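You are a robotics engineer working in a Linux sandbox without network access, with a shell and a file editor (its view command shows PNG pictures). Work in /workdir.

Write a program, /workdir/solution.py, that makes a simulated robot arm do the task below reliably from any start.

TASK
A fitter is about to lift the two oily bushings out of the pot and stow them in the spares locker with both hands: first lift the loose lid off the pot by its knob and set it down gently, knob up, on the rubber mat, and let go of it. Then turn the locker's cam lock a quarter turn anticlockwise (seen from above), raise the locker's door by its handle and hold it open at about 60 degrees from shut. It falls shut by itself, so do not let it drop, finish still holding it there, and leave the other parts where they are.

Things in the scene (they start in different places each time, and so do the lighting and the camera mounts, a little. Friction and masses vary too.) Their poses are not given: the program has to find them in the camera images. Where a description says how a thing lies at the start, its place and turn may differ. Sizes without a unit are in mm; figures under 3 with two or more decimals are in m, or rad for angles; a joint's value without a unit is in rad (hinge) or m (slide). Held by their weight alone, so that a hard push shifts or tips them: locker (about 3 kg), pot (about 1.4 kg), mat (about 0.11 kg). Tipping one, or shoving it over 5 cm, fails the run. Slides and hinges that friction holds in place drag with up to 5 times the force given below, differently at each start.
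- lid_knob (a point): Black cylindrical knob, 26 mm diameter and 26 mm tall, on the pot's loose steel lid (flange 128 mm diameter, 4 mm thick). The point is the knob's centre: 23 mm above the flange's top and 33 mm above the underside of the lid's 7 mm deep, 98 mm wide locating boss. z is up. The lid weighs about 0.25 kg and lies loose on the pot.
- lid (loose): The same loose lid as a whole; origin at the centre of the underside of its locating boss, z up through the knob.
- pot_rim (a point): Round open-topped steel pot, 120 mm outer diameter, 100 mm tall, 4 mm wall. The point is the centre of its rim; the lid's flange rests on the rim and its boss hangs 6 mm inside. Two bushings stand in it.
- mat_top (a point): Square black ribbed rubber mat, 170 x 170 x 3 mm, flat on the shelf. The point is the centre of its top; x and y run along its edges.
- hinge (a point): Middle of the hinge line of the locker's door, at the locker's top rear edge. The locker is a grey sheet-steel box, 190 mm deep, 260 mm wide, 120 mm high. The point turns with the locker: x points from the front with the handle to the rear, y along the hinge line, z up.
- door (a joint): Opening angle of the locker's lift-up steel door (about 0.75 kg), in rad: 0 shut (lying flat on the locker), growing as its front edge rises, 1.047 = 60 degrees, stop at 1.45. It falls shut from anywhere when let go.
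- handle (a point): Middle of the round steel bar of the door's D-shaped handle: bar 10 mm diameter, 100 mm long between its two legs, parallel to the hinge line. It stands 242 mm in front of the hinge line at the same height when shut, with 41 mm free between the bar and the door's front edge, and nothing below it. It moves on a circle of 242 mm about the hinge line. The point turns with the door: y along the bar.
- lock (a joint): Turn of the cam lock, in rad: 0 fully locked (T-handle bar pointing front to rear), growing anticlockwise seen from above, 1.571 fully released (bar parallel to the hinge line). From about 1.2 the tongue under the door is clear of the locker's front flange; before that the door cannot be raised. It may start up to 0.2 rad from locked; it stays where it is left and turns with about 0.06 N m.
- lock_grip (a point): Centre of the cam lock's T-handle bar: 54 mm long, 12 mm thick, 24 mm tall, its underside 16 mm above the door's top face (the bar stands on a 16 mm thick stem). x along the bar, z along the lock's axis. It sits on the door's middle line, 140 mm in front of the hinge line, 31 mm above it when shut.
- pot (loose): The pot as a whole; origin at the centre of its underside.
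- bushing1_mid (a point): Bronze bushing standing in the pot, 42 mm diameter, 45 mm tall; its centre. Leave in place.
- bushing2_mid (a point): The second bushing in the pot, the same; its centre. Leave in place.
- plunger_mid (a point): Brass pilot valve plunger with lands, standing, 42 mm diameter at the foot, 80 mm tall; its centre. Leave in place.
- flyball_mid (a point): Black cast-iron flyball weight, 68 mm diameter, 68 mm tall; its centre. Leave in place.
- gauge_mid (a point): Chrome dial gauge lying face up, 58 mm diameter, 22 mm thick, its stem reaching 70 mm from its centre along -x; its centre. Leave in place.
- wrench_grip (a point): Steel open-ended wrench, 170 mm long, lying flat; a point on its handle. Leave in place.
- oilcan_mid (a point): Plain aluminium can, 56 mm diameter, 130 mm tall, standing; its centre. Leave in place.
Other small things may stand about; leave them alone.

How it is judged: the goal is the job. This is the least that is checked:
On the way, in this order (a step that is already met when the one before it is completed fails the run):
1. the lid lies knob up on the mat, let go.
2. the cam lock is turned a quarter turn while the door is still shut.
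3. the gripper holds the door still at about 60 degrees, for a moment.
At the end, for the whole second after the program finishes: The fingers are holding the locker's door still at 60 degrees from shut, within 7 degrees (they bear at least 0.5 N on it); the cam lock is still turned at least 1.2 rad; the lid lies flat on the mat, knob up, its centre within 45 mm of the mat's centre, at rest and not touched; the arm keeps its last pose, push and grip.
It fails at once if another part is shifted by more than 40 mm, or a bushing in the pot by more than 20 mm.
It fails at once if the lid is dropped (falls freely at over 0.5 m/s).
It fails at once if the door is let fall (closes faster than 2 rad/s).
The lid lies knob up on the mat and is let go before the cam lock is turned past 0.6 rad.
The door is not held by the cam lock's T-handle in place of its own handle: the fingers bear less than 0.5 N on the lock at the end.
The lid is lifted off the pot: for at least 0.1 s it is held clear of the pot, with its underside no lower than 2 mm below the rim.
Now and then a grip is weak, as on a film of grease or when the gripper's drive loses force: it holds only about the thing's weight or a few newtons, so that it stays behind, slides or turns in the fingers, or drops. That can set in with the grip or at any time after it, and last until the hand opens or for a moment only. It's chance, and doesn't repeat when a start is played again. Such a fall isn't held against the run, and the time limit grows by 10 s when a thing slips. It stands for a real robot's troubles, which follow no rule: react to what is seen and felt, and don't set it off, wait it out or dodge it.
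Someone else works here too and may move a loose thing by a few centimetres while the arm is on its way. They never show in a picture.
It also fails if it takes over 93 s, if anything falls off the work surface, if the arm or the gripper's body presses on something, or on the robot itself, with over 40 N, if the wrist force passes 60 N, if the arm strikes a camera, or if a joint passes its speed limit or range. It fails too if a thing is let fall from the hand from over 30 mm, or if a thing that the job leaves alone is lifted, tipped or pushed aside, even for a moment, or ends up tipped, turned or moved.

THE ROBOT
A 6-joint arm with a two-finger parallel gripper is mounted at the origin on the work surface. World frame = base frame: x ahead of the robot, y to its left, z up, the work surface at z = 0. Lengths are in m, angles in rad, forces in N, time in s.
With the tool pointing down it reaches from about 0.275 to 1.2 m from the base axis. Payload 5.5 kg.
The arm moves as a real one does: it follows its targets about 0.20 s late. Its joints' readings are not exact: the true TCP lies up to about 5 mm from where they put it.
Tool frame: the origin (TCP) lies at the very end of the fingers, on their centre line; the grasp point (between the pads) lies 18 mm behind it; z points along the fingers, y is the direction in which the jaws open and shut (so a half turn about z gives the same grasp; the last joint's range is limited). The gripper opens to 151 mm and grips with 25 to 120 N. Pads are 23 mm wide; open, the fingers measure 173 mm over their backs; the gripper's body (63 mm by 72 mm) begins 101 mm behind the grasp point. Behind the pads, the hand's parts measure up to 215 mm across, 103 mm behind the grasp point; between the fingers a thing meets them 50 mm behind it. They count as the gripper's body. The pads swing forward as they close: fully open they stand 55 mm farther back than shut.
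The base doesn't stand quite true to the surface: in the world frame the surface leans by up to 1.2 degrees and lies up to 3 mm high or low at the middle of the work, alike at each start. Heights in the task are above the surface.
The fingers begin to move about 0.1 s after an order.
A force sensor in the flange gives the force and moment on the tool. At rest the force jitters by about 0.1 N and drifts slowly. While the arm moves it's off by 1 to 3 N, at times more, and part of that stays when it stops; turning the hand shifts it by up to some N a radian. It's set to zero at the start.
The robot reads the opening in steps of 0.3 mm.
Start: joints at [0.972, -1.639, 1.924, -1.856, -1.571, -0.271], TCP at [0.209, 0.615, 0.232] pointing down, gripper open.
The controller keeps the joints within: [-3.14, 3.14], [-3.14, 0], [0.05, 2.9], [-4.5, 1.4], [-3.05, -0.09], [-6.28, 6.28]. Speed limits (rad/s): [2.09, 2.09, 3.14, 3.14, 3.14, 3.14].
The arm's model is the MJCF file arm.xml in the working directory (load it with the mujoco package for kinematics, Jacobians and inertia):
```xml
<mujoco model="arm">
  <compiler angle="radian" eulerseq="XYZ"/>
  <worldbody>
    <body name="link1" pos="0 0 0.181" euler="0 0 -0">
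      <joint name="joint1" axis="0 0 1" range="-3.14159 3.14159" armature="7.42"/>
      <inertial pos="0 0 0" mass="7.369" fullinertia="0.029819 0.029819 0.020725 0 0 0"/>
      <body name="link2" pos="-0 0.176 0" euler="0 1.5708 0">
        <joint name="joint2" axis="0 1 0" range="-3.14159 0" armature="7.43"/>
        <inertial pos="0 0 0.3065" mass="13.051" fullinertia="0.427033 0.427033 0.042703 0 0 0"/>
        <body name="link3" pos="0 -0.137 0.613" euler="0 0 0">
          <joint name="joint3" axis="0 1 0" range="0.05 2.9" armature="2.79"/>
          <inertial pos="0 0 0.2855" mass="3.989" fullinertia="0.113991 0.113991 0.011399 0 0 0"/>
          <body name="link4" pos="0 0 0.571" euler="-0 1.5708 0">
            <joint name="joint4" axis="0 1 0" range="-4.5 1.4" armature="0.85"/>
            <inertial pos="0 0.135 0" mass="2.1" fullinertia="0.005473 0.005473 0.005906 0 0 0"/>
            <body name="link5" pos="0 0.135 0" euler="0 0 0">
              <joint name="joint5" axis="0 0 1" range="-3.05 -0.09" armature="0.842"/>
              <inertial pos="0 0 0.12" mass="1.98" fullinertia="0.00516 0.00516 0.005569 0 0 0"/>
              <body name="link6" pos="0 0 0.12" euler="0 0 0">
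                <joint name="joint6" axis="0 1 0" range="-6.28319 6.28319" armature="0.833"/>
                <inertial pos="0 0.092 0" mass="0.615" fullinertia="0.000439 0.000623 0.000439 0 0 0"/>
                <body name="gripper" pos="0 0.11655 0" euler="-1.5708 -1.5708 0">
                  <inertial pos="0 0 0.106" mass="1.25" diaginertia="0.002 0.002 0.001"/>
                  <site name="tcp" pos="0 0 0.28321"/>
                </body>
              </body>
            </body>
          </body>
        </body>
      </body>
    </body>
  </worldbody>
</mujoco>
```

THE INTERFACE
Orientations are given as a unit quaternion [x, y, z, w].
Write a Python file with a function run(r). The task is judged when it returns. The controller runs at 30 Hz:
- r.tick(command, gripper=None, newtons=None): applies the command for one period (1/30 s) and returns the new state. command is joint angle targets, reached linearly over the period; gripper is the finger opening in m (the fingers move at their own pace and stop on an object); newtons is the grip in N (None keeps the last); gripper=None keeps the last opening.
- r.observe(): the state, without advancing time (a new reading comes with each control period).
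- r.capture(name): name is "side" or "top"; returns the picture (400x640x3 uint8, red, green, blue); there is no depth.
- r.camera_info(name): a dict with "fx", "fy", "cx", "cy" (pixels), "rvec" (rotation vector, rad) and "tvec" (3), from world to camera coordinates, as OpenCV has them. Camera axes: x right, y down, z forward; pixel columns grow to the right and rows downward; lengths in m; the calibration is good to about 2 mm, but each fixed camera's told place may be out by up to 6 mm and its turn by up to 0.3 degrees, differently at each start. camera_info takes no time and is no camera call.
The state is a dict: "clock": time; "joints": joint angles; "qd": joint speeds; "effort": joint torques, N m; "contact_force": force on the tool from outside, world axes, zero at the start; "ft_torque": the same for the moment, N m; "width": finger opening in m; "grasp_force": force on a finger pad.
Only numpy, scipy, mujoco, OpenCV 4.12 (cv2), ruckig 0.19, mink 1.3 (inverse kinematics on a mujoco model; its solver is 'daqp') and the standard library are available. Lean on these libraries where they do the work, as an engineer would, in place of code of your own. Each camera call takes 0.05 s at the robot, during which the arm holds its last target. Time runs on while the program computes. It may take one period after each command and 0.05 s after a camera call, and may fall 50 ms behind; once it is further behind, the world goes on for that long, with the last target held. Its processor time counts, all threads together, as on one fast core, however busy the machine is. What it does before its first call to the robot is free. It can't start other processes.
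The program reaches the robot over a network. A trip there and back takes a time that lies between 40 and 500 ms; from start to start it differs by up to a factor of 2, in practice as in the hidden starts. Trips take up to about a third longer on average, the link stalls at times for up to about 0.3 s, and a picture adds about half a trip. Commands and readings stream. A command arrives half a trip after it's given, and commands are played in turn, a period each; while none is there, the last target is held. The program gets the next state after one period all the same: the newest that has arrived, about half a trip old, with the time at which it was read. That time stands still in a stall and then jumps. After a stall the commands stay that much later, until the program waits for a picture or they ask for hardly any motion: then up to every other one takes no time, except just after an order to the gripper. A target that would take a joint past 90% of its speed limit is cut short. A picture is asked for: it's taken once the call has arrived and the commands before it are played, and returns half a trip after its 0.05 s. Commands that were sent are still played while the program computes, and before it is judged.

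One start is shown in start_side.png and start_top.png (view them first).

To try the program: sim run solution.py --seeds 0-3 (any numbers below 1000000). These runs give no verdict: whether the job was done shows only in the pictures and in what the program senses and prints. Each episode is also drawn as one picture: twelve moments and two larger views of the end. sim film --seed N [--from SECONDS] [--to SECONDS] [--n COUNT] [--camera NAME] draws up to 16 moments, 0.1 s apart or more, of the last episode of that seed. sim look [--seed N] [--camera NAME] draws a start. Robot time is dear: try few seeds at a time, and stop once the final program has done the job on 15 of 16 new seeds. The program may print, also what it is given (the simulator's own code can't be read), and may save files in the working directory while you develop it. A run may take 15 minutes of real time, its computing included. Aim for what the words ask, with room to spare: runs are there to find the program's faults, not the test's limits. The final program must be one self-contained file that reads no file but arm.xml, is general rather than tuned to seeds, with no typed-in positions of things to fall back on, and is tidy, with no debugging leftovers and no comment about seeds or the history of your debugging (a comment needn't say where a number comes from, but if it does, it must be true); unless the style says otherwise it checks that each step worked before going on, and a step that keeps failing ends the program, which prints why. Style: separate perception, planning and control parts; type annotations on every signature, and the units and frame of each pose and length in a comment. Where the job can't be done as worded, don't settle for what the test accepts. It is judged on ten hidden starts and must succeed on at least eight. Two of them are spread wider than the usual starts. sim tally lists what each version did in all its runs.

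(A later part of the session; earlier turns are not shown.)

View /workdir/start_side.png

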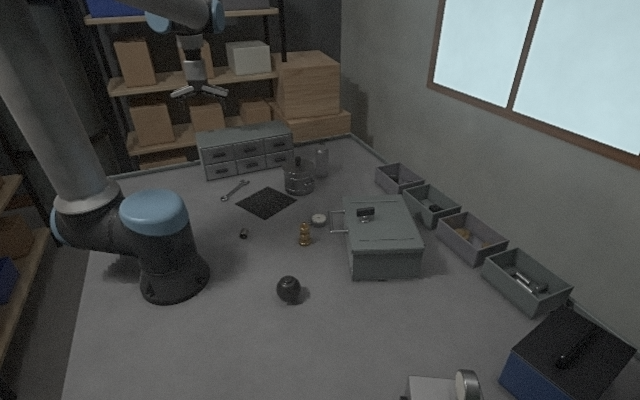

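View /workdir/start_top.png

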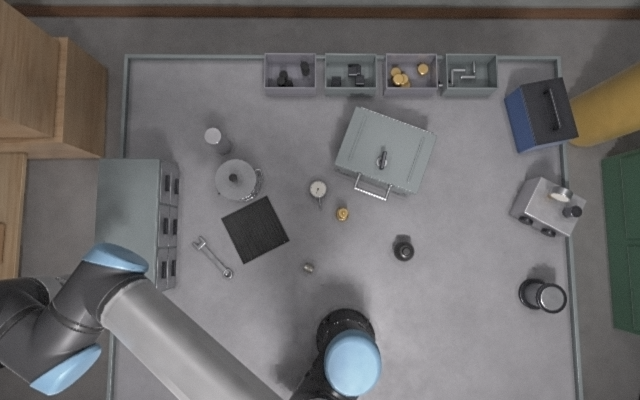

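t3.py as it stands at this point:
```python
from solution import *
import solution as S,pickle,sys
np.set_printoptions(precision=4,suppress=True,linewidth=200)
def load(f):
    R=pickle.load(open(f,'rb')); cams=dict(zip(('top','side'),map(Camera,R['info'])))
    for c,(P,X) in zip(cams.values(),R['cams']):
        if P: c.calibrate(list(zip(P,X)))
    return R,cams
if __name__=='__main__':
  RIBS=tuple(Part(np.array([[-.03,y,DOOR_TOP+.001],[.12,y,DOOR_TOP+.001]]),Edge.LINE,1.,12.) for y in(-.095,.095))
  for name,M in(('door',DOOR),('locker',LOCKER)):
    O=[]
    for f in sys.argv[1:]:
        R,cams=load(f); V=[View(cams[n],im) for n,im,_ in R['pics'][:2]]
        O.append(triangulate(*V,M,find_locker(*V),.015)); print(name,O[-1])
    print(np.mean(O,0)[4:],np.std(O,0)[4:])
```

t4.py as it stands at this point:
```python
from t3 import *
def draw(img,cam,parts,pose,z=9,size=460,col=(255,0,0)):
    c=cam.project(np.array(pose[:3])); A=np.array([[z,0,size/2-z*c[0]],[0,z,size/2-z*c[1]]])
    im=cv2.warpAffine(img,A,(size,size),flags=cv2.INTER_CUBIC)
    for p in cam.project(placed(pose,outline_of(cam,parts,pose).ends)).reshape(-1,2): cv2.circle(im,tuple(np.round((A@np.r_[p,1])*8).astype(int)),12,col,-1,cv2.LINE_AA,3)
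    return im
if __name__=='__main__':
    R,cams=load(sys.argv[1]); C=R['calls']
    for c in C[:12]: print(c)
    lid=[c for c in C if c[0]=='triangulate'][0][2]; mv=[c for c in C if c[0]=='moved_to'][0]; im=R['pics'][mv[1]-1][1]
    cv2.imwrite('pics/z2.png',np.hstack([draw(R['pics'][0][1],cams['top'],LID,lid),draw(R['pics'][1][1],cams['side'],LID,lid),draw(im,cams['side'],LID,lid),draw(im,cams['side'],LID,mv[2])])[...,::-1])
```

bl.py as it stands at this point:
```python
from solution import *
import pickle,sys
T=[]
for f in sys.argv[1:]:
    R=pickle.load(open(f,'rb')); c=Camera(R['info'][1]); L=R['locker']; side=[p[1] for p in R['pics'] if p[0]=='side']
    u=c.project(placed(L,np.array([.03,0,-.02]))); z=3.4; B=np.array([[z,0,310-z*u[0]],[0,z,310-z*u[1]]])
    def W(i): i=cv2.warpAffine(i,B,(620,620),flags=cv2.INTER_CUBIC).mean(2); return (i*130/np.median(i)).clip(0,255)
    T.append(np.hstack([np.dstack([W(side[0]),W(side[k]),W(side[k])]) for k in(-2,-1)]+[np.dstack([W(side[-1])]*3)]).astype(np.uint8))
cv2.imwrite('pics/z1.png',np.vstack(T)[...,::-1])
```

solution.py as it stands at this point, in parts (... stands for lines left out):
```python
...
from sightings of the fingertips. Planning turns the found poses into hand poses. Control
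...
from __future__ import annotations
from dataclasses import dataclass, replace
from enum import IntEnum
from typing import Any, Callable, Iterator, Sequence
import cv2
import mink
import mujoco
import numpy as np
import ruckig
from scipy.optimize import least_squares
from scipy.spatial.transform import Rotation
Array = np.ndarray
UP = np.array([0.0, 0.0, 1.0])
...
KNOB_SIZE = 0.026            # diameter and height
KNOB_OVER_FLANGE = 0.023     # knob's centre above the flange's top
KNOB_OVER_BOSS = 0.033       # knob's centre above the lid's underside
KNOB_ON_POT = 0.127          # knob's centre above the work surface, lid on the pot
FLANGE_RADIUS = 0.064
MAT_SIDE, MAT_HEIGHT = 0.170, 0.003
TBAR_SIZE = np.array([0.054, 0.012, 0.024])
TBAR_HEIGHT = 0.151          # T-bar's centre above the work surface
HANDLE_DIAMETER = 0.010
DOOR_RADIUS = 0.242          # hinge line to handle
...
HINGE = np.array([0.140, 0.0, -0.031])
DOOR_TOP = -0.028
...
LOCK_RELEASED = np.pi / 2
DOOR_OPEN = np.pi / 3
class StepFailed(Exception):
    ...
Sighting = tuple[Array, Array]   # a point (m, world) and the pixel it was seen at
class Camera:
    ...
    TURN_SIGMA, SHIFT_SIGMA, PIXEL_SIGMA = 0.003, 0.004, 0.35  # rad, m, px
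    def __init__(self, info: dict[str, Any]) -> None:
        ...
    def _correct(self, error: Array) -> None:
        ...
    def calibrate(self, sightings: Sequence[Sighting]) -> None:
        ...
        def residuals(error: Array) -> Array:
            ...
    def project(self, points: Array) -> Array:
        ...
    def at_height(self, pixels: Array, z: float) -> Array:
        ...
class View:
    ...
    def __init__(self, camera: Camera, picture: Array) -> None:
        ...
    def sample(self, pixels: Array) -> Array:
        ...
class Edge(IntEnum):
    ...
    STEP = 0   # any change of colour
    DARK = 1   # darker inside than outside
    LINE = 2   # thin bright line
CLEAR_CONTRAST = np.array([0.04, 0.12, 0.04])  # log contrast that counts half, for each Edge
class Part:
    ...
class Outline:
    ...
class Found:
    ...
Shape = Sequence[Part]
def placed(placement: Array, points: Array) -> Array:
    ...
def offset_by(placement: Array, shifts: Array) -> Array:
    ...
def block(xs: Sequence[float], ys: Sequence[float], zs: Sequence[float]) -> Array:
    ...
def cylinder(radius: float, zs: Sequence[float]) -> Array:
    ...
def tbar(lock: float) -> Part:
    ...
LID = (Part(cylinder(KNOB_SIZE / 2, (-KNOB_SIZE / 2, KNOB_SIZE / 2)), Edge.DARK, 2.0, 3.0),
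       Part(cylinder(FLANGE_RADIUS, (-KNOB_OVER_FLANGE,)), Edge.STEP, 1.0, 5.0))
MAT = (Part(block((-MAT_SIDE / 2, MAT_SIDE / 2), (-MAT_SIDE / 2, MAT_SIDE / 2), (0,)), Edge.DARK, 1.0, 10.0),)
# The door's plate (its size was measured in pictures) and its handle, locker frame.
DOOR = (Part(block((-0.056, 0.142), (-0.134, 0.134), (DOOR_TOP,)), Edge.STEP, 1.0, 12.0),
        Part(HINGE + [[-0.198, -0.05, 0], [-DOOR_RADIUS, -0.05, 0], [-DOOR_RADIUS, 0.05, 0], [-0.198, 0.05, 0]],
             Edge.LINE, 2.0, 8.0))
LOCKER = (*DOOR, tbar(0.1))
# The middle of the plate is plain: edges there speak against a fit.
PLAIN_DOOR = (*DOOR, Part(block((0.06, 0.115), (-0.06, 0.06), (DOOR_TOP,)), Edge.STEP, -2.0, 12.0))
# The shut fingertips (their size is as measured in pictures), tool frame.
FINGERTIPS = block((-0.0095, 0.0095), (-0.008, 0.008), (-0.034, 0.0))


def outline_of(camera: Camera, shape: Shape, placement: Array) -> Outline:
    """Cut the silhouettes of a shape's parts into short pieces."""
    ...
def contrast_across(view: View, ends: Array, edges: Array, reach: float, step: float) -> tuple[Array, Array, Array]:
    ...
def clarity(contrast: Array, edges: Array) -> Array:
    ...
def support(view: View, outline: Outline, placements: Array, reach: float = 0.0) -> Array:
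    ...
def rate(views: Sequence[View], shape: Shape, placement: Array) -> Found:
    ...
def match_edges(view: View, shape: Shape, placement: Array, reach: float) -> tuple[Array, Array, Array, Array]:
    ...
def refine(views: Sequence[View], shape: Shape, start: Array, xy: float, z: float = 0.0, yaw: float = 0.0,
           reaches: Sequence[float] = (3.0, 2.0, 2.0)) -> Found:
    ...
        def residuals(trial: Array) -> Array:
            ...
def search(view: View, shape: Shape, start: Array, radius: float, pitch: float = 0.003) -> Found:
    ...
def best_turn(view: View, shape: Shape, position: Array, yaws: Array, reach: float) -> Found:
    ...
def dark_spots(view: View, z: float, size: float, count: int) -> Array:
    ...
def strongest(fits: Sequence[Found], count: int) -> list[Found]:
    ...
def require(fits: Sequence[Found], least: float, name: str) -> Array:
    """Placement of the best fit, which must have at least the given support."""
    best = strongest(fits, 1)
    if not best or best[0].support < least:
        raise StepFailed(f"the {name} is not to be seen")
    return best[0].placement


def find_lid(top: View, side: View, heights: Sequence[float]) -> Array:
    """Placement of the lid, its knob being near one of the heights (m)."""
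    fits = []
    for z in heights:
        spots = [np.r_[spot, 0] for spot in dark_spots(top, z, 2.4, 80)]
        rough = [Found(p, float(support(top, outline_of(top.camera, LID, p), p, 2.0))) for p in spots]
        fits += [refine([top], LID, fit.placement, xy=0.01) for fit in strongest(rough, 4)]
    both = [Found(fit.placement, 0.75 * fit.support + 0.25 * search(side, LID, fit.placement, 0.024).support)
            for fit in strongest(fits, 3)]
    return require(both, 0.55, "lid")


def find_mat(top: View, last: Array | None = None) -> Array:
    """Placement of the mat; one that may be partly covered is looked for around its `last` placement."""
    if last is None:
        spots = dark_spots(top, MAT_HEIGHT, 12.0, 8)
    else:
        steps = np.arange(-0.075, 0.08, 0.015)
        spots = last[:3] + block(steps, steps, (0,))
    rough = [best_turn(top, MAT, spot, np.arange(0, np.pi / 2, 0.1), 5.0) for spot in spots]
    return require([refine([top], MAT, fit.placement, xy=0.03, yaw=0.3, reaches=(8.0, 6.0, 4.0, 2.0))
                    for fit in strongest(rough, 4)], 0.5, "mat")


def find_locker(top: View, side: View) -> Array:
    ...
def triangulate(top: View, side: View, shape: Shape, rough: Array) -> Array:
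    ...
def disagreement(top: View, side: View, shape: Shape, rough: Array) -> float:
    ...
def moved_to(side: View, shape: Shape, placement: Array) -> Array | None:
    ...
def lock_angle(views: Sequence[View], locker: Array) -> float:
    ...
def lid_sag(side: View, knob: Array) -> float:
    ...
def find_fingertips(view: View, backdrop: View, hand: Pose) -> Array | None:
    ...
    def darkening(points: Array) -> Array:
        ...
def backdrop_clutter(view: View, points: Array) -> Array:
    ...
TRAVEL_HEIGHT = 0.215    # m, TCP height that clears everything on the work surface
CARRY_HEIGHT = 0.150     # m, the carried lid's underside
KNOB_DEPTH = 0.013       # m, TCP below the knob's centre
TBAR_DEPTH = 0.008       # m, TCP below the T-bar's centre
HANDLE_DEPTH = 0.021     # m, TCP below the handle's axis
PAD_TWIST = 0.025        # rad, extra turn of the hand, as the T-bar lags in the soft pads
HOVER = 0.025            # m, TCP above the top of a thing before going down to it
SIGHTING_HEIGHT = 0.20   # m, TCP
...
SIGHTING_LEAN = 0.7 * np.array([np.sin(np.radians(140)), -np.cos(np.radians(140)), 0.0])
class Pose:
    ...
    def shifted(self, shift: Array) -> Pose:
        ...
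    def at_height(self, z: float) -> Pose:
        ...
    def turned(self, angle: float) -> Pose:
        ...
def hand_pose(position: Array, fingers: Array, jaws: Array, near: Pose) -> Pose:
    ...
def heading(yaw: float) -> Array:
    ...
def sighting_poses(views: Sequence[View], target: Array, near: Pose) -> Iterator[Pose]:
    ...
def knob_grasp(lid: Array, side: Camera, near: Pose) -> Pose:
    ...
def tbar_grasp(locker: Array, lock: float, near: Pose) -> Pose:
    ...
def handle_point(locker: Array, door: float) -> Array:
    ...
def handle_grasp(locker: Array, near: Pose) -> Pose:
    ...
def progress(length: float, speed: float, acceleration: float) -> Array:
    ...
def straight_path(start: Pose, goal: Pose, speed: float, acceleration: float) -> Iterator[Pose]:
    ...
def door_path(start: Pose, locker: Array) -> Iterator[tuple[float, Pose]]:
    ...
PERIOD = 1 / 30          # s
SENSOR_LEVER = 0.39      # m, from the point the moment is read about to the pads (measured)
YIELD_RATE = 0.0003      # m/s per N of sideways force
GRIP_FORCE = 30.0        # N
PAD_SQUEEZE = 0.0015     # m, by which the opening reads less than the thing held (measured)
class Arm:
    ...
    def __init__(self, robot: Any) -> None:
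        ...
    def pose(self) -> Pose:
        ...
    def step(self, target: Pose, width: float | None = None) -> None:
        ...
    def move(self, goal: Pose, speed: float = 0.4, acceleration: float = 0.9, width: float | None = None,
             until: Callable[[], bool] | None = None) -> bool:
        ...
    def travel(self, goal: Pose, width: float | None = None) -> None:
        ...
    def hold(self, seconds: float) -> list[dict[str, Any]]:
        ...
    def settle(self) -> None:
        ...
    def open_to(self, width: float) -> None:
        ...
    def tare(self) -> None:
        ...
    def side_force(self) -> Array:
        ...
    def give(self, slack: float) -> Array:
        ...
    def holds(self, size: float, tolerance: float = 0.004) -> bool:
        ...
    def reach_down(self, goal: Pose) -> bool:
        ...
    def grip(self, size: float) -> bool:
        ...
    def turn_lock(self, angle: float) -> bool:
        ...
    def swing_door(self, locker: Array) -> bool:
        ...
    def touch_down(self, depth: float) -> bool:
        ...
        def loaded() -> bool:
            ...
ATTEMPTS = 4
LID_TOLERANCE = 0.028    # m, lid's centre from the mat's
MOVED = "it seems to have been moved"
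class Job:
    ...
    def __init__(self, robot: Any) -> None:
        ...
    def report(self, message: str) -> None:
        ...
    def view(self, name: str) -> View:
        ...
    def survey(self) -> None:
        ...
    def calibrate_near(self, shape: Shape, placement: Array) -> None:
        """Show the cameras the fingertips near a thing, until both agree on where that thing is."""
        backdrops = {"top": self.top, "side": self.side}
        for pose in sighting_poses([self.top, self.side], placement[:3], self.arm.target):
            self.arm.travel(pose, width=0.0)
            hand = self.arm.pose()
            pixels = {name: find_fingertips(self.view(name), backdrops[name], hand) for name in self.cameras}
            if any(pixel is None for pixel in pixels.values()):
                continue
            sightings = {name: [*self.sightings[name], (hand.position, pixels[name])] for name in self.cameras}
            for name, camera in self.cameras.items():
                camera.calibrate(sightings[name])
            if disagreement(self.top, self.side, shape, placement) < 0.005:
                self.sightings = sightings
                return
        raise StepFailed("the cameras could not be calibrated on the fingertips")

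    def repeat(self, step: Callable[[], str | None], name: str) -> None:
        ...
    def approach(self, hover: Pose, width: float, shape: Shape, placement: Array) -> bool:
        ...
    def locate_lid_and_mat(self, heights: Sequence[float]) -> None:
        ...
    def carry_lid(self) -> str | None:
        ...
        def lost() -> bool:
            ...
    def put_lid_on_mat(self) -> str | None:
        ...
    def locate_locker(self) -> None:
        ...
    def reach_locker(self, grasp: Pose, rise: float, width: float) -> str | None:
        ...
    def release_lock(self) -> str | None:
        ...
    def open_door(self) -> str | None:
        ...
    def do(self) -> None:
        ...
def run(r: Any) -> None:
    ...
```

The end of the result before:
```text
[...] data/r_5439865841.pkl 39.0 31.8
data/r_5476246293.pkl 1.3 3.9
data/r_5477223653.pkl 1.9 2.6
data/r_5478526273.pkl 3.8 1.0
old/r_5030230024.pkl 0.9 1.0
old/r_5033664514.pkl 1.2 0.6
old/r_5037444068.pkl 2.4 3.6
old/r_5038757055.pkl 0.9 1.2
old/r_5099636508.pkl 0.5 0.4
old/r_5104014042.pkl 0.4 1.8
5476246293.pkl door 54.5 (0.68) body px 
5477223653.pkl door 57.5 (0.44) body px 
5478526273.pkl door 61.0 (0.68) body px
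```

```bash
cd /workdir; sed -i 's/shape, placement) < 0.005/shape, placement) < 0.009/' solution.py; cat > t5.py <<'E'
from t3 import *
m=mujoco.MjModel.from_xml_path('arm.xml'); d=mujoco.MjData(m)
def fk(q): d.qpos[:]=q; mujoco.mj_kinematics(m,d); return d.site_xpos[0].copy()
T=[]
for f in sys.argv[1:]:
    R,cams=load(f); L=R['locker']; sw=[e for e in R['log'] if 'swing' in e[0]]
    dp=fk(sw[-1][3]['joints'])-fk(sw[0][3]['joints']); print(dp@heading(L[3]),dp[2],np.degrees(np.arccos(1-dp@heading(L[3])/.242)))
    c=cams['side']; im=[p for p in R['pics'] if p[0]=='side'][-1][1]; u=c.project(placed(L,np.array([.07,0,.08]))); z=5; B=np.array([[z,0,320-z*u[0]],[0,z,320-z*u[1]]]); t=cv2.warpAffine(im,B,(640,640),flags=cv2.INTER_CUBIC)
    for p in DOOR:
        v=Rotation.from_rotvec([0,np.pi/3,0]).apply(p.vertices-HINGE)+HINGE
        if p.edge==0: v=v[[0,1,3,2,0]]
        cv2.polylines(t,[(c.project(placed(L,v))@B[:,:2].T+B[:,2]).round().astype(np.int32)],False,(255,0,0))
    T.append(t)
cv2.imwrite('pics/z1.png',np.hstack(T[:3])[...,::-1])
E
python t5.py data/r_547*; mv data/r_* old; cat solution.py devtail.py > dev.py; sim run dev.py --seeds 12-19 | grep -v -e 'moved_to None' -e triang -e find_fing -e drawn
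```

View /workdir/pics/z1.png

```text
0.11978975198300608 0.21946164795460898 59.66857960398159
0.12017845337994165 0.21892313254887935 59.77514515409135
0.12001560765537438 0.2187585926921503 59.73051379817474
seed 12: ran (58.13 s, 2.31 s of it while the program computed)
  peaks (forces smoothed over 0.04 s; joint_speed as a share of its limit): {'wrist_N': 7.23, 'joint_speed': 0.73}
  printed:
             disagreement 0.0036739278491732304  (0.04s)
             grip 10.8s True shift mm [ 0.0383 -0.0345  0.5   ] w 24.3 F 29.8
             lid_sag 0.0  (0.00s)
             touch 20.4s True after mm 5.8
     24.5 s  lid onto the mat: done
             disagreement 0.000640641172570423  (0.07s)
             lock_angle 0.22  (0.29s)
             grip 36.6s True shift mm [ 0.2214 -0.7849  0.5   ] w 10.4 F 29.2
             lock_angle 1.5  (0.16s)
     41.8 s  releasing the lock: done
             grip 48.1s True shift mm [ 0.8347 -0.0081  0.5   ] w 7.6 F 30.1
     56.4 s  opening the door: done
    data/r_5709215015.pkl
seed 13: ran (59.82 s, 2.4 s of it while the program computed)
  peaks (forces smoothed over 0.04 s; joint_speed as a share of its limit): {'wrist_N': 9.78, 'joint_speed': 0.63}; upsets: ['mat was moved 32 mm at 2.7 s']
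  printed:
             disagreement 0.0020047412294815436  (0.05s)
             grip 11.6s True shift mm [-0.0066 -0.0194  0.5   ] w 24.3 F 29.8
             lid_sag 0.0  (0.00s)
             moved_to [0.5775 0.1665 0.007  0.0941]  (0.03s)
             touch 21.3s True after mm 4.8
     25.7 s  lid onto the mat: done
             disagreement 0.0011791059164565237  (0.06s)
             lock_angle 0.01999999999999999  (0.30s)
             grip 37.6s True shift mm [ 0.0715 -0.8669  0.5   ] w 10.1 F 30.2
             lock_angle 1.54  (0.18s)
     43.2 s  releasing the lock: done
             grip 49.7s True shift mm [ 0.7881 -0.2143  0.5   ] w 7.6 F 30.2
     57.9 s  opening the door: done
    data/r_5713761384.pkl
seed 14: ran (61.43 s, 2.12 s of it while the program computed)
  peaks (forces smoothed over 0.04 s; joint_speed as a share of its limit): {'wrist_N': 10.31, 'joint_speed': 0.68}
  printed:
             disagreement 0.0001861542290496621  (0.05s)
             grip 11.4s True shift mm [ 0.0376 -0.0281  0.5   ] w 24.3 F 29.7
             lid_sag 0.001  (0.00s)
             touch 22.5s True after mm 8.6
     26.1 s  lid onto the mat: done
             disagreement 0.0007882432009872966  (0.07s)
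             lock_angle 0.13999999999999999  (0.28s)
             grip 38.2s True shift mm [ 0.4591 -0.5471  0.5   ] w 10.1 F 30.2
             lock_angle 1.46  (0.16s)
     43.6 s  releasing the lock: done
             grip 51.3s True shift mm [-0.4002 -0.1018  0.5   ] w 7.6 F 30.4
     59.5 s  opening the door: done
    data/r_5710648552.pkl
seed 15: ran (62.36 s, 2.37 s of it while the program computed)
  peaks (forces smoothed over 0.04 s; joint_speed as a share of its limit): {'wrist_N': 10.08, 'joint_speed': 0.62}
  printed:
             disagreement 0.00023953687953007734  (0.06s)
             grip 12.2s True shift mm [-0.0017 -0.0193  0.5   ] w 24.3 F 29.7
             lid_sag -0.001  (0.00s)
             touch 24.0s True after mm 9.3
     27.7 s  lid onto the mat: done
             disagreement 0.00010792390390301529  (0.07s)
             lock_angle 0.18000000000000002  (0.30s)
             grip 40.2s True shift mm [ 0.2791 -0.8301  0.5   ] w 10.4 F 29.5
             lock_angle 1.5  (0.18s)
     45.6 s  releasing the lock: done
             grip 52.1s True shift mm [-0.4217  0.0616  0.5   ] w 7.6 F 29.7
     60.2 s  opening the door: done
    data/r_5715538742.pkl
seed 16: ran (63.63 s, 2.4 s of it while the program computed)
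  peaks (forces smoothed over 0.04 s; joint_speed as a share of its limit): {'wrist_N': 3.13, 'joint_speed': 0.8}; upsets: ['mat was moved 20 mm at 17.8 s']
  printed:
             disagreement 0.005021086203863001  (0.09s)
             moved_to [ 0.4291 -0.6236  0.1394  0.0005]  (0.15s)
     14.8 s  lid onto the mat: it seems to have been moved
             grip 25.2s False shift mm [0.  0.  0.5] w 0.0 F 0.0
     30.1 s  lid onto the mat: the fingers got no firm hold on the knob
             grip 40.4s False shift mm [0.  0.  0.5] w 0.0 F 0.0
     45.3 s  lid onto the mat: the fingers got no firm hold on the knob
             grip 55.8s False shift mm [0.  0.  0.5] w 0.0 F 0.0
     60.6 s  lid onto the mat: the fingers got no firm hold on the knob
    Stopped: lid onto the mat failed 4 times; the last time, the fingers got no firm hold on the knob
    data/r_5797316133.pkl
seed 17: ran (61.5 s, 2.4 s of it while the program computed)
  peaks (forces smoothed over 0.04 s; joint_speed as a share of its limit): {'wrist_N': 10.62, 'joint_speed': 0.64}
  printed:
             disagreement 0.0017580383850502636  (0.05s)
             grip 11.2s True shift mm [ 0.0403 -0.0228  0.5   ] w 24.3 F 29.8
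             lid_sag 0.001  (0.00s)
             touch 22.9s True after mm 9.6
     26.9 s  lid onto the mat: done
             disagreement 0.0010177359442867261  (0.07s)
             lock_angle -0.020000000000000004  (0.21s)
             grip 39.2s True shift mm [-0.2254 -0.6693  0.5   ] w 10.1 F 30.0
             lock_angle 1.5799999999999998  (0.15s)
     44.8 s  releasing the lock: done
             grip 51.5s True shift mm [ 0.5288 -0.3337  0.5   ] w 7.6 F 30.0
     59.7 s  opening the door: done
    data/r_5803673884.pkl
seed 18: ran (60.78 s, 2.27 s of it while the program computed)
  peaks (forces smoothed over 0.04 s; joint_speed as a share of its limit): {'wrist_N': 9.22, 'joint_speed': 0.63}; upsets: ['mat was moved 35 mm at 9.3 s']
  printed:
             disagreement 0.0020910281803728234  (0.05s)
             grip 11.6s True shift mm [ 0.0236 -0.016   0.5   ] w 24.0 F 29.8
             lid_sag 0.001  (0.00s)
             moved_to [0.4465 0.2205 0.0069 1.2109]  (0.03s)
             touch 22.9s True after mm 8.0
     26.7 s  lid onto the mat: done
             disagreement 0.00013545674206919247  (0.06s)
             lock_angle 0.13999999999999999  (0.24s)
             grip 38.8s True shift mm [ 0.0666 -0.7489  0.5   ] w 10.1 F 29.9
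             lock_angle 1.54  (0.13s)
     44.2 s  releasing the lock: done
             grip 50.7s True shift mm [0.4095 0.1695 0.5   ] w 7.6 F 29.7
     58.9 s  opening the door: done
    data/r_5810444183.pkl
seed 19: ran (58.24 s, 2.39 s of it while the program computed)
  peaks (forces smoothed over 0.04 s; joint_speed as a share of its limit): {'wrist_N': 8.2, 'joint_speed': 0.57}
  printed:
             disagreement 0.0021890445921581916  (0.04s)
             grip 10.6s True shift mm [ 0.0446 -0.0236  0.5   ] w 24.6 F 29.9
             lid_sag 0.0  (0.00s)
             touch 21.6s True after mm 8.4
     25.4 s  lid onto the mat: done
             disagreement 0.0011156507026201044  (0.07s)
             lock_angle 0.13999999999999999  (0.18s)
             grip 36.6s True shift mm [-0.1191 -0.7061  0.5   ] w 10.1 F 29.7
             lock_angle 1.54  (0.12s)
     41.9 s  releasing the lock: done
             grip 48.2s True shift mm [ 0.4999 -0.2184  0.5   ] w 7.6 F 30.0
     56.4 s  opening the door: done
    data/r_5807824959.pkl
8 run
```

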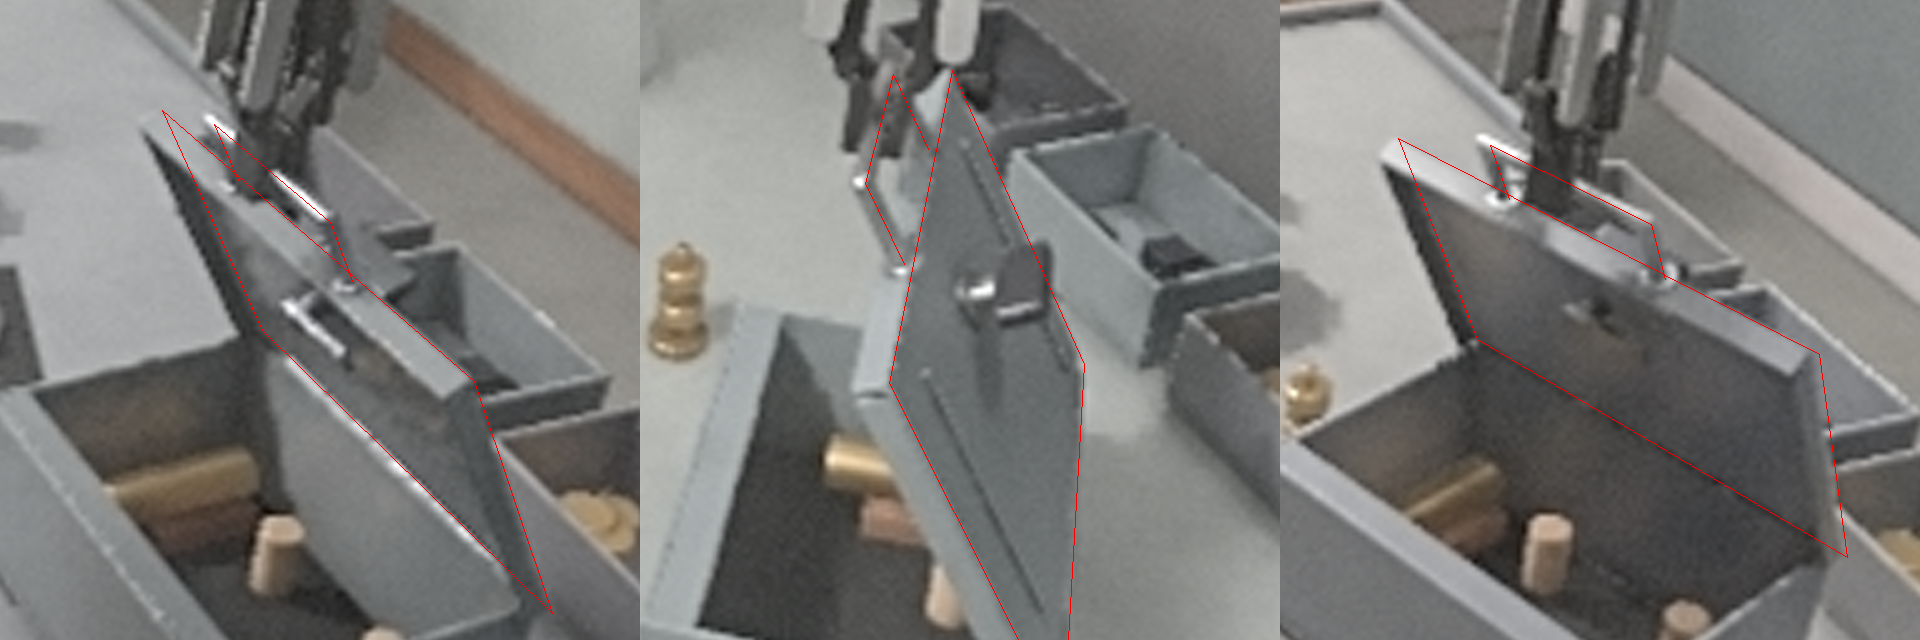

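```bash
cd /workdir; python - <<'E'
from t4 import *
R,cams=load('data/r_5797316133.pkl'); cams=dict(zip(('top','side'),map(Camera,R['info']))); V=[View(cams[n],im) for n,im,_ in R['pics'][:2]]
top,side=V
spots=[np.r_[s,0] for s in dark_spots(top,.127,2.4,80)]
rough=[Found(p, float(support(top, outline_of(top.camera, LID, p), p, 2.0))) for p in spots]
T=[]
for f in strongest(rough,4):
    g=refine([top],LID,f.placement,xy=.01); h=search(side,LID,g.placement,.024); print(f,g,h); T.append(np.vstack([draw(R['pics'][0][1],cams['top'],LID,g.placement,6,320),draw(R['pics'][1][1],cams['side'],LID,h.placement,6,320)]))
cv2.imwrite('pics/z1.png',np.vstack([np.hstack([p[1] for p in R['pics'][:2]]),np.hstack(T)])[...,::-1])
E
```

View /workdir/pics/z1.png

```text
Found(placement=array([ 0.395 , -0.6671,  0.127 ,  0.    ]), support=0.8124381190500222) Found(placement=array([ 0.3966, -0.6661,  0.127 ,  0.    ]), support=0.6623383710855967) Found(placement=array([ 0.4046, -0.6515,  0.127 ,  0.0041]), support=0.24160234877327058)
Found(placement=array([ 0.856 , -0.4028,  0.127 ,  0.    ]), support=0.7934665783561625) Found(placement=array([ 0.8547, -0.4014,  0.127 ,  0.    ]), support=0.5110766589000897) Found(placement=array([ 0.8466, -0.4147,  0.127 , -0.0001]), support=0.4703697913483625)
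Found(placement=array([ 0.8582, -0.2272,  0.127 ,  0.    ]), support=0.7789722031337241) Found(placement=array([ 0.8536, -0.2215,  0.127 ,  0.    ]), support=0.5633279613616117) Found(placement=array([ 0.8459, -0.2206,  0.127 ,  0.0001]), support=0.4869773839421367)
Found(placement=array([ 0.8197, -0.1482,  0.127 ,  0.    ]), support=0.778090353333774) Found(placement=array([ 0.8235, -0.1532,  0.127 ,  0.    ]), support=0.4857896033962742) Found(placement=array([ 0.8466, -0.1762,  0.127 ,  0.    ]), support=0.3765918198930604)
```

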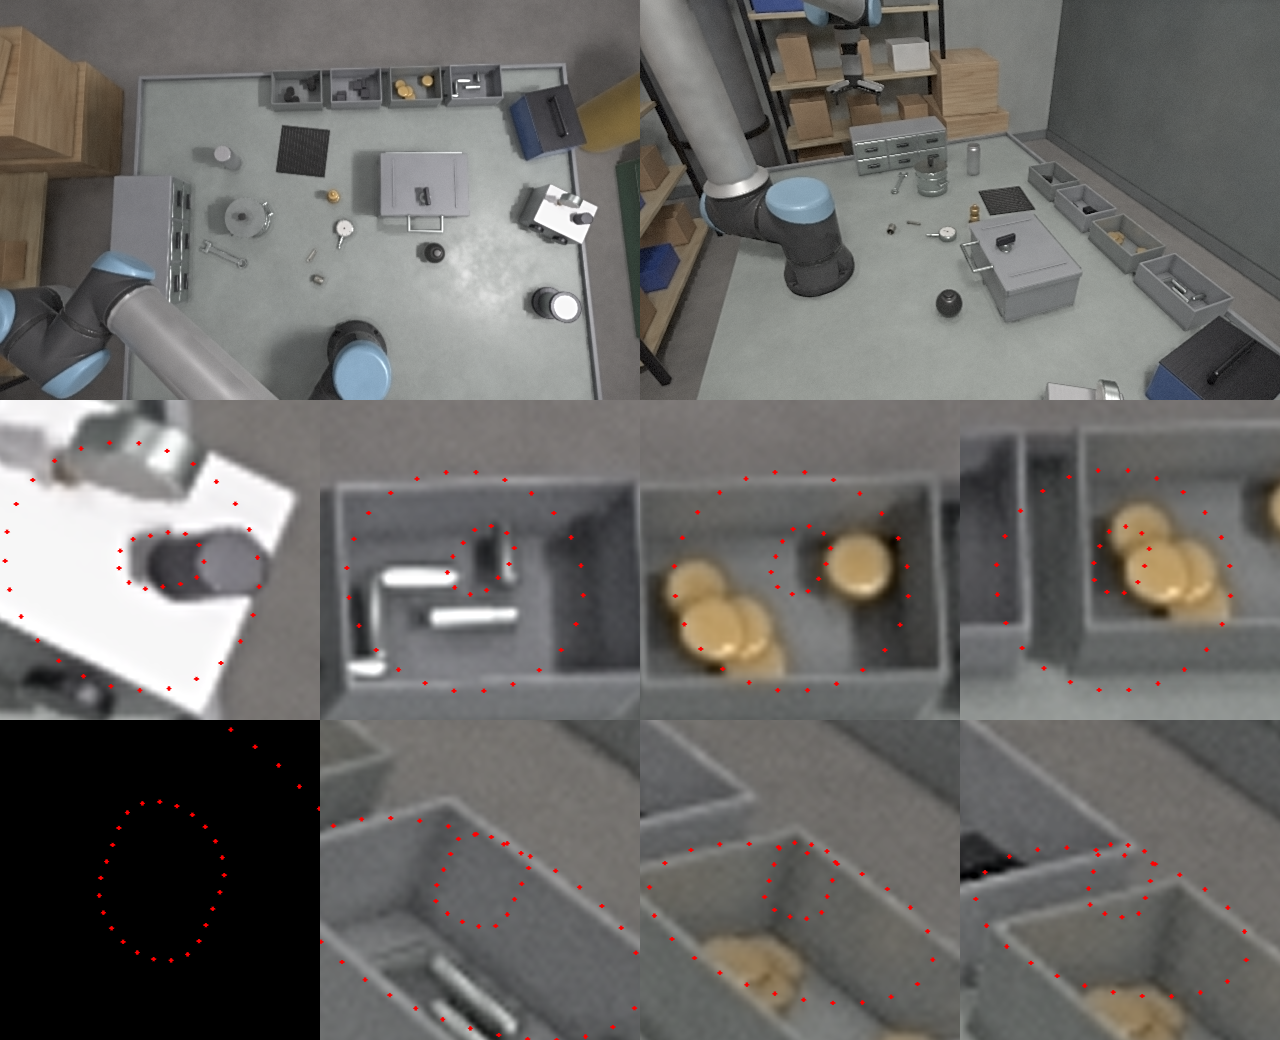

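```bash
cd /workdir; python - <<'E'
s=open('solution.py').read()
def rep(a,b):
    global s
    assert a in s,a
    s=s.replace(a,b)
def sec(a,b,new):
    global s
    i=s.index(a); j=s.index(b,i); s=s[:i]+new+s[j:]
rep("# The middle of the plate is plain: edges there speak against a fit.\n","# The flange and the middle of the plate are plain: edges there speak against a fit.\nPLAIN_LID = (*LID, Part(cylinder(0.045, (-KNOB_OVER_FLANGE,)), Edge.STEP, -1.5, 5.0))\n")
sec("def find_lid","def find_mat",'''def find_lid(top: View, side: View, heights: Sequence[float]) -> Array:
    """Placement of the lid, its knob being near one of the heights (m)."""
    fits = []
    for z in heights:
        spots = [np.r_[spot, 0] for spot in dark_spots(top, z, 2.4, 150)]
        rough = [Found(p, float(support(top, outline_of(top.camera, PLAIN_LID, p), p, 1.0))) for p in spots]
        fits += [rate([top], PLAIN_LID, search(top, LID, fit.placement, 0.004, 0.002).placement)
                 for fit in strongest(rough, 4)]
    both = [Found(fit.placement, 0.7 * fit.support + 0.3 * search(side, LID, fit.placement, 0.024).support)
            for fit in strongest(fits, 3)]
    return require(both, 0.45, "lid")


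''')
open('solution.py','w').write(s)
E
cat > t6.py <<'E'
from t3 import *
import glob,time
from multiprocessing import Pool
rq=S.require; out=[]
def req(f,l,n):
    b=strongest(f,9); o=[x.support for x in b if np.linalg.norm((x.placement-b[0].placement)[:2])>.06]
    out.append('%s %.2f/%.2f (%.2f %.2f %.3f)'%(n,b[0].support,o[0] if o else 0,*b[0].placement[:3])); return b[0].placement
S.require=req
def one(f):
    out.clear(); cv2.setNumThreads(1)
    R=pickle.load(open(f,'rb')); cams=dict(zip(('top','side'),map(Camera,R['info']))); P=R['pics']; V=[View(cams[n],im) for n,im,_ in P[:2]]
    t=time.process_time(); find_lid(*V,[.127]); t=time.process_time()-t; m=find_mat(V[0]); find_locker(*V)
    k=[i for i in range(4,len(P)-1) if P[i][0]=='top' and abs(P[i][2]['joints'][0]-.972)<.01]
    if k:
        V=[View(cams[n],im) for n,im,_ in P[k[0]:k[0]+2]]; find_lid(*V,[.033,.127]); find_mat(V[0],m)
    return f[-10:-4]+' %.2fs '%t+' | '.join(out)
if __name__=='__main__':
    for l in Pool(4).map(one,sorted(glob.glob('data/r_*')+glob.glob('old/r_*'))): print(l)
E
OMP_NUM_THREADS=1 python t6.py
```

```text
215015 0.30s lid 0.82/0.36 (0.44 0.36 0.127) | mat 0.93/0.41 (0.64 0.20 0.003) | locker 0.81/0.38 (0.53 -0.15 0.151) | lid 0.87/0.42 (0.64 0.20 0.033) | mat 0.93/0.00 (0.64 0.20 0.003)
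648552 0.29s lid 0.90/0.32 (0.51 0.17 0.127) | mat 0.93/0.38 (0.45 0.39 0.003) | locker 0.79/0.38 (0.48 -0.11 0.151) | lid 0.87/0.44 (0.45 0.39 0.033) | mat 0.93/0.00 (0.45 0.39 0.003)
761384 0.26s lid 0.90/0.36 (0.42 0.24 0.127) | mat 0.87/0.33 (0.58 0.20 0.003) | locker 0.79/0.33 (0.54 -0.04 0.151) | lid 0.75/0.43 (0.58 0.17 0.033) | mat 0.82/0.00 (0.58 0.17 0.003)
538742 0.24s lid 0.88/0.44 (0.64 0.17 0.127) | mat 0.89/0.43 (0.41 0.38 0.003) | locker 0.82/0.31 (0.52 -0.11 0.151) | lid 0.88/0.36 (0.41 0.38 0.033) | mat 0.89/0.00 (0.41 0.38 0.003)
316133 0.32s lid 0.62/0.41 (0.42 0.34 0.127) | mat 0.95/0.30 (0.66 0.16 0.003) | locker 0.78/0.39 (0.47 -0.22 0.151) | lid 0.60/0.40 (0.42 0.34 0.127) | mat 0.95/0.00 (0.66 0.16 0.003)
673884 0.27s lid 0.63/0.43 (0.69 0.19 0.127) | mat 0.90/0.29 (0.44 0.11 0.003) | locker 0.78/0.33 (0.46 -0.28 0.151) | lid 0.91/0.43 (0.44 0.11 0.033) | mat 0.90/0.00 (0.44 0.11 0.003)
824959 0.29s lid 0.86/0.26 (0.67 0.24 0.127) | mat 0.90/0.38 (0.44 0.21 0.003) | locker 0.76/0.22 (0.54 -0.08 0.151) | lid 0.88/0.47 (0.44 0.21 0.033) | mat 0.90/0.00 (0.44 0.21 0.003)
444183 0.23s lid 0.85/0.41 (0.60 0.20 0.127) | mat 0.93/0.45 (0.44 0.19 0.003) | locker 0.81/0.40 (0.52 -0.12 0.151) | lid 0.86/0.39 (0.45 0.23 0.033) | mat 0.94/0.00 (0.45 0.22 0.003)
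125400 0.26s lid 0.83/0.36 (0.36 0.30 0.127) | mat 0.93/0.19 (0.59 0.26 0.003) | locker 0.72/0.38 (0.58 -0.08 0.151) | lid 0.86/0.36 (0.59 0.26 0.033) | mat 0.93/0.00 (0.59 0.26 0.003)
874499 0.23s lid 0.80/0.37 (0.42 0.36 0.127) | mat 0.94/0.32 (0.68 0.18 0.003) | locker 0.78/0.34 (0.49 -0.15 0.151) | lid 0.76/0.41 (0.68 0.19 0.033) | mat 0.94/0.00 (0.68 0.18 0.003)
998430 0.31s lid 0.83/0.36 (0.36 0.30 0.127) | mat 0.93/0.19 (0.59 0.26 0.003) | locker 0.72/0.38 (0.58 -0.08 0.151) | lid 0.86/0.35 (0.59 0.26 0.033) | mat 0.93/0.00 (0.59 0.26 0.003)
657036 0.29s lid 0.80/0.37 (0.42 0.36 0.127) | mat 0.94/0.32 (0.68 0.18 0.003) | locker 0.78/0.34 (0.49 -0.15 0.151) | lid 0.79/0.40 (0.68 0.19 0.033) | mat 0.94/0.00 (0.68 0.18 0.003)
078721 0.27s lid 0.89/0.33 (0.53 0.35 0.127) | mat 0.94/0.40 (0.65 0.14 0.003) | locker 0.76/0.35 (0.49 -0.34 0.151) | lid 0.83/0.38 (0.66 0.13 0.033) | mat 0.94/0.00 (0.66 0.13 0.003)
230024 0.28s lid 0.79/0.48 (0.36 0.27 0.127) | mat 0.95/0.74 (0.53 0.28 0.003) | locker 0.78/0.35 (0.50 -0.21 0.151) | lid 0.88/0.48 (0.51 0.30 0.033) | mat 0.95/0.00 (0.52 0.30 0.003)
664514 0.29s lid 0.84/0.35 (0.54 0.27 0.127) | mat 0.90/0.49 (0.56 0.12 0.003) | locker 0.80/0.30 (0.53 -0.19 0.151) | lid 0.85/0.39 (0.56 0.12 0.033) | mat 0.91/0.00 (0.56 0.12 0.003)
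444068 0.30s lid 0.74/0.28 (0.69 0.19 0.127) | mat 0.92/0.26 (0.40 0.39 0.003) | locker 0.79/0.41 (0.48 -0.19 0.151) | lid 0.86/0.32 (0.40 0.40 0.033) | mat 0.92/0.00 (0.40 0.39 0.003)
757055 0.23s lid 0.79/0.37 (0.58 0.32 0.127) | mat 0.93/0.46 (0.38 0.21 0.003) | locker 0.73/0.23 (0.55 -0.14 0.151) | lid 0.89/0.38 (0.38 0.21 0.033) | mat 0.92/0.00 (0.38 0.21 0.003)
636508 0.26s lid 0.82/0.41 (0.41 0.21 0.127) | mat 0.94/0.28 (0.63 0.28 0.003) | locker 0.78/0.30 (0.49 -0.26 0.151) | lid 0.93/0.40 (0.63 0.28 0.033) | mat 0.94/0.00 (0.63 0.28 0.003)
014042 0.31s lid 0.78/0.29 (0.65 0.27 0.127) | mat 0.95/0.24 (0.46 0.15 0.003) | locker 0.67/0.31 (0.52 -0.23 0.151) | lid 0.90/0.29 (0.46 0.17 0.033) | mat 0.95/0.00 (0.47 0.17 0.003)
865841 0.28s lid 0.82/0.36 (0.44 0.36 0.127) | mat 0.93/0.41 (0.64 0.20 0.003) | locker 0.81/0.38 (0.53 -0.15 0.151) | lid 0.82/0.42 (0.44 0.36 0.127) | mat 0.93/0.00 (0.64 0.20 0.003)
246293 0.32s lid 0.65/0.28 (0.55 0.36 0.127) | mat 0.92/0.21 (0.55 0.17 0.003) | locker 0.58/0.41 (0.56 -0.19 0.151) | lid 0.82/0.23 (0.55 0.17 0.033) | mat 0.92/0.00 (0.55 0.17 0.003)
223653 0.23s lid 0.78/0.27 (0.48 0.34 0.127) | mat 0.95/0.34 (0.43 0.17 0.003) | locker 0.66/0.38 (0.48 -0.23 0.151) | lid 0.89/0.38 (0.43 0.18 0.033) | mat 0.95/0.00 (0.43 0.17 0.003)
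526273 0.30s lid 0.80/0.21 (0.57 0.31 0.127) | mat 0.94/0.21 (0.34 0.35 0.003) | locker 0.80/0.39 (0.57 -0.17 0.151) | lid 0.92/0.39 (0.32 0.34 0.033) | mat 0.94/0.00 (0.32 0.34 0.003)
```

```bash
cd /workdir; python - <<'E'
from t4 import *
T=[]
for f in ('data/r_5797316133.pkl','data/r_5803673884.pkl','old/r_5476246293.pkl'):
    R,cams=load(f)
    if '316133' in f: cams=dict(zip(('top','side'),map(Camera,R['info'])))
    V=[View(cams[n],im) for n,im,_ in R['pics'][:2]]
    l=triangulate(*V,LID,find_lid(*V,[.127])); k=triangulate(*V,DOOR,find_locker(*V)); print(l,k,[rate([v],LID,l).support for v in V],[rate([v],LOCKER,k).support for v in V])
    T.append(np.hstack([draw(R['pics'][i][1],V[i].camera,M,p,z) for M,p,z in((LID,l,7),(LOCKER,k,3.2)) for i in(0,1)]))
cv2.imwrite('pics/z1.png',np.vstack(T)[...,::-1])
R,cams=load('old/r_5030230024.pkl'); top=View(cams['top'],R['pics'][0][1])
for spot in dark_spots(top, MAT_HEIGHT, 12.0, 8): print(refine([top],MAT,best_turn(top, MAT, spot, np.arange(0, np.pi / 2, 0.1), 5.0).placement,xy=.03,yaw=.3,reaches=(8,6,4,2)))
E
```

View /workdir/pics/z1.png

```text
[0.4227 0.3364 0.1329 0.0036] [ 0.4711 -0.221   0.1574 -0.0236] [0.6505197221091651, 0.6478229323122486] [0.77555470889346, 0.7701926931375204]
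[ 0.6913  0.1861  0.1335 -0.001 ] [ 0.4633 -0.29    0.157  -0.6107] [0.6132552170092893, 0.7756586628354639] [0.8322955469592784, 0.850618802917529]
[ 0.5496  0.3601  0.1354 -0.0003] [ 0.553  -0.1921  0.1588  0.0596] [0.7127215708523263, 0.5349972191653543] [0.4640900899749426, 0.79172936877993]
Found(placement=array([0.5275, 0.2837, 0.003 , 0.3472]), support=0.9507391180699294)
Found(placement=array([0.4611, 0.583 , 0.003 , 0.8408]), support=0.21211861737114154)
Found(placement=array([0.0662, 0.8272, 0.003 , 0.2201]), support=0.1494005056158786)
Found(placement=array([0.3754, 0.5371, 0.003 , 0.0153]), support=0.2592274352969906)
Found(placement=array([0.2143, 0.5708, 0.003 , 1.6192]), support=0.18385289963583992)
Found(placement=array([0.8789, 0.1849, 0.003 , 1.5635]), support=0.7365511925015404)
Found(placement=array([ 0.1398, -0.6259,  0.003 ,  0.5085]), support=0.13636775544236643)
Found(placement=array([0.2899, 0.1997, 0.003 , 0.058 ]), support=0.11239506490604075)
```

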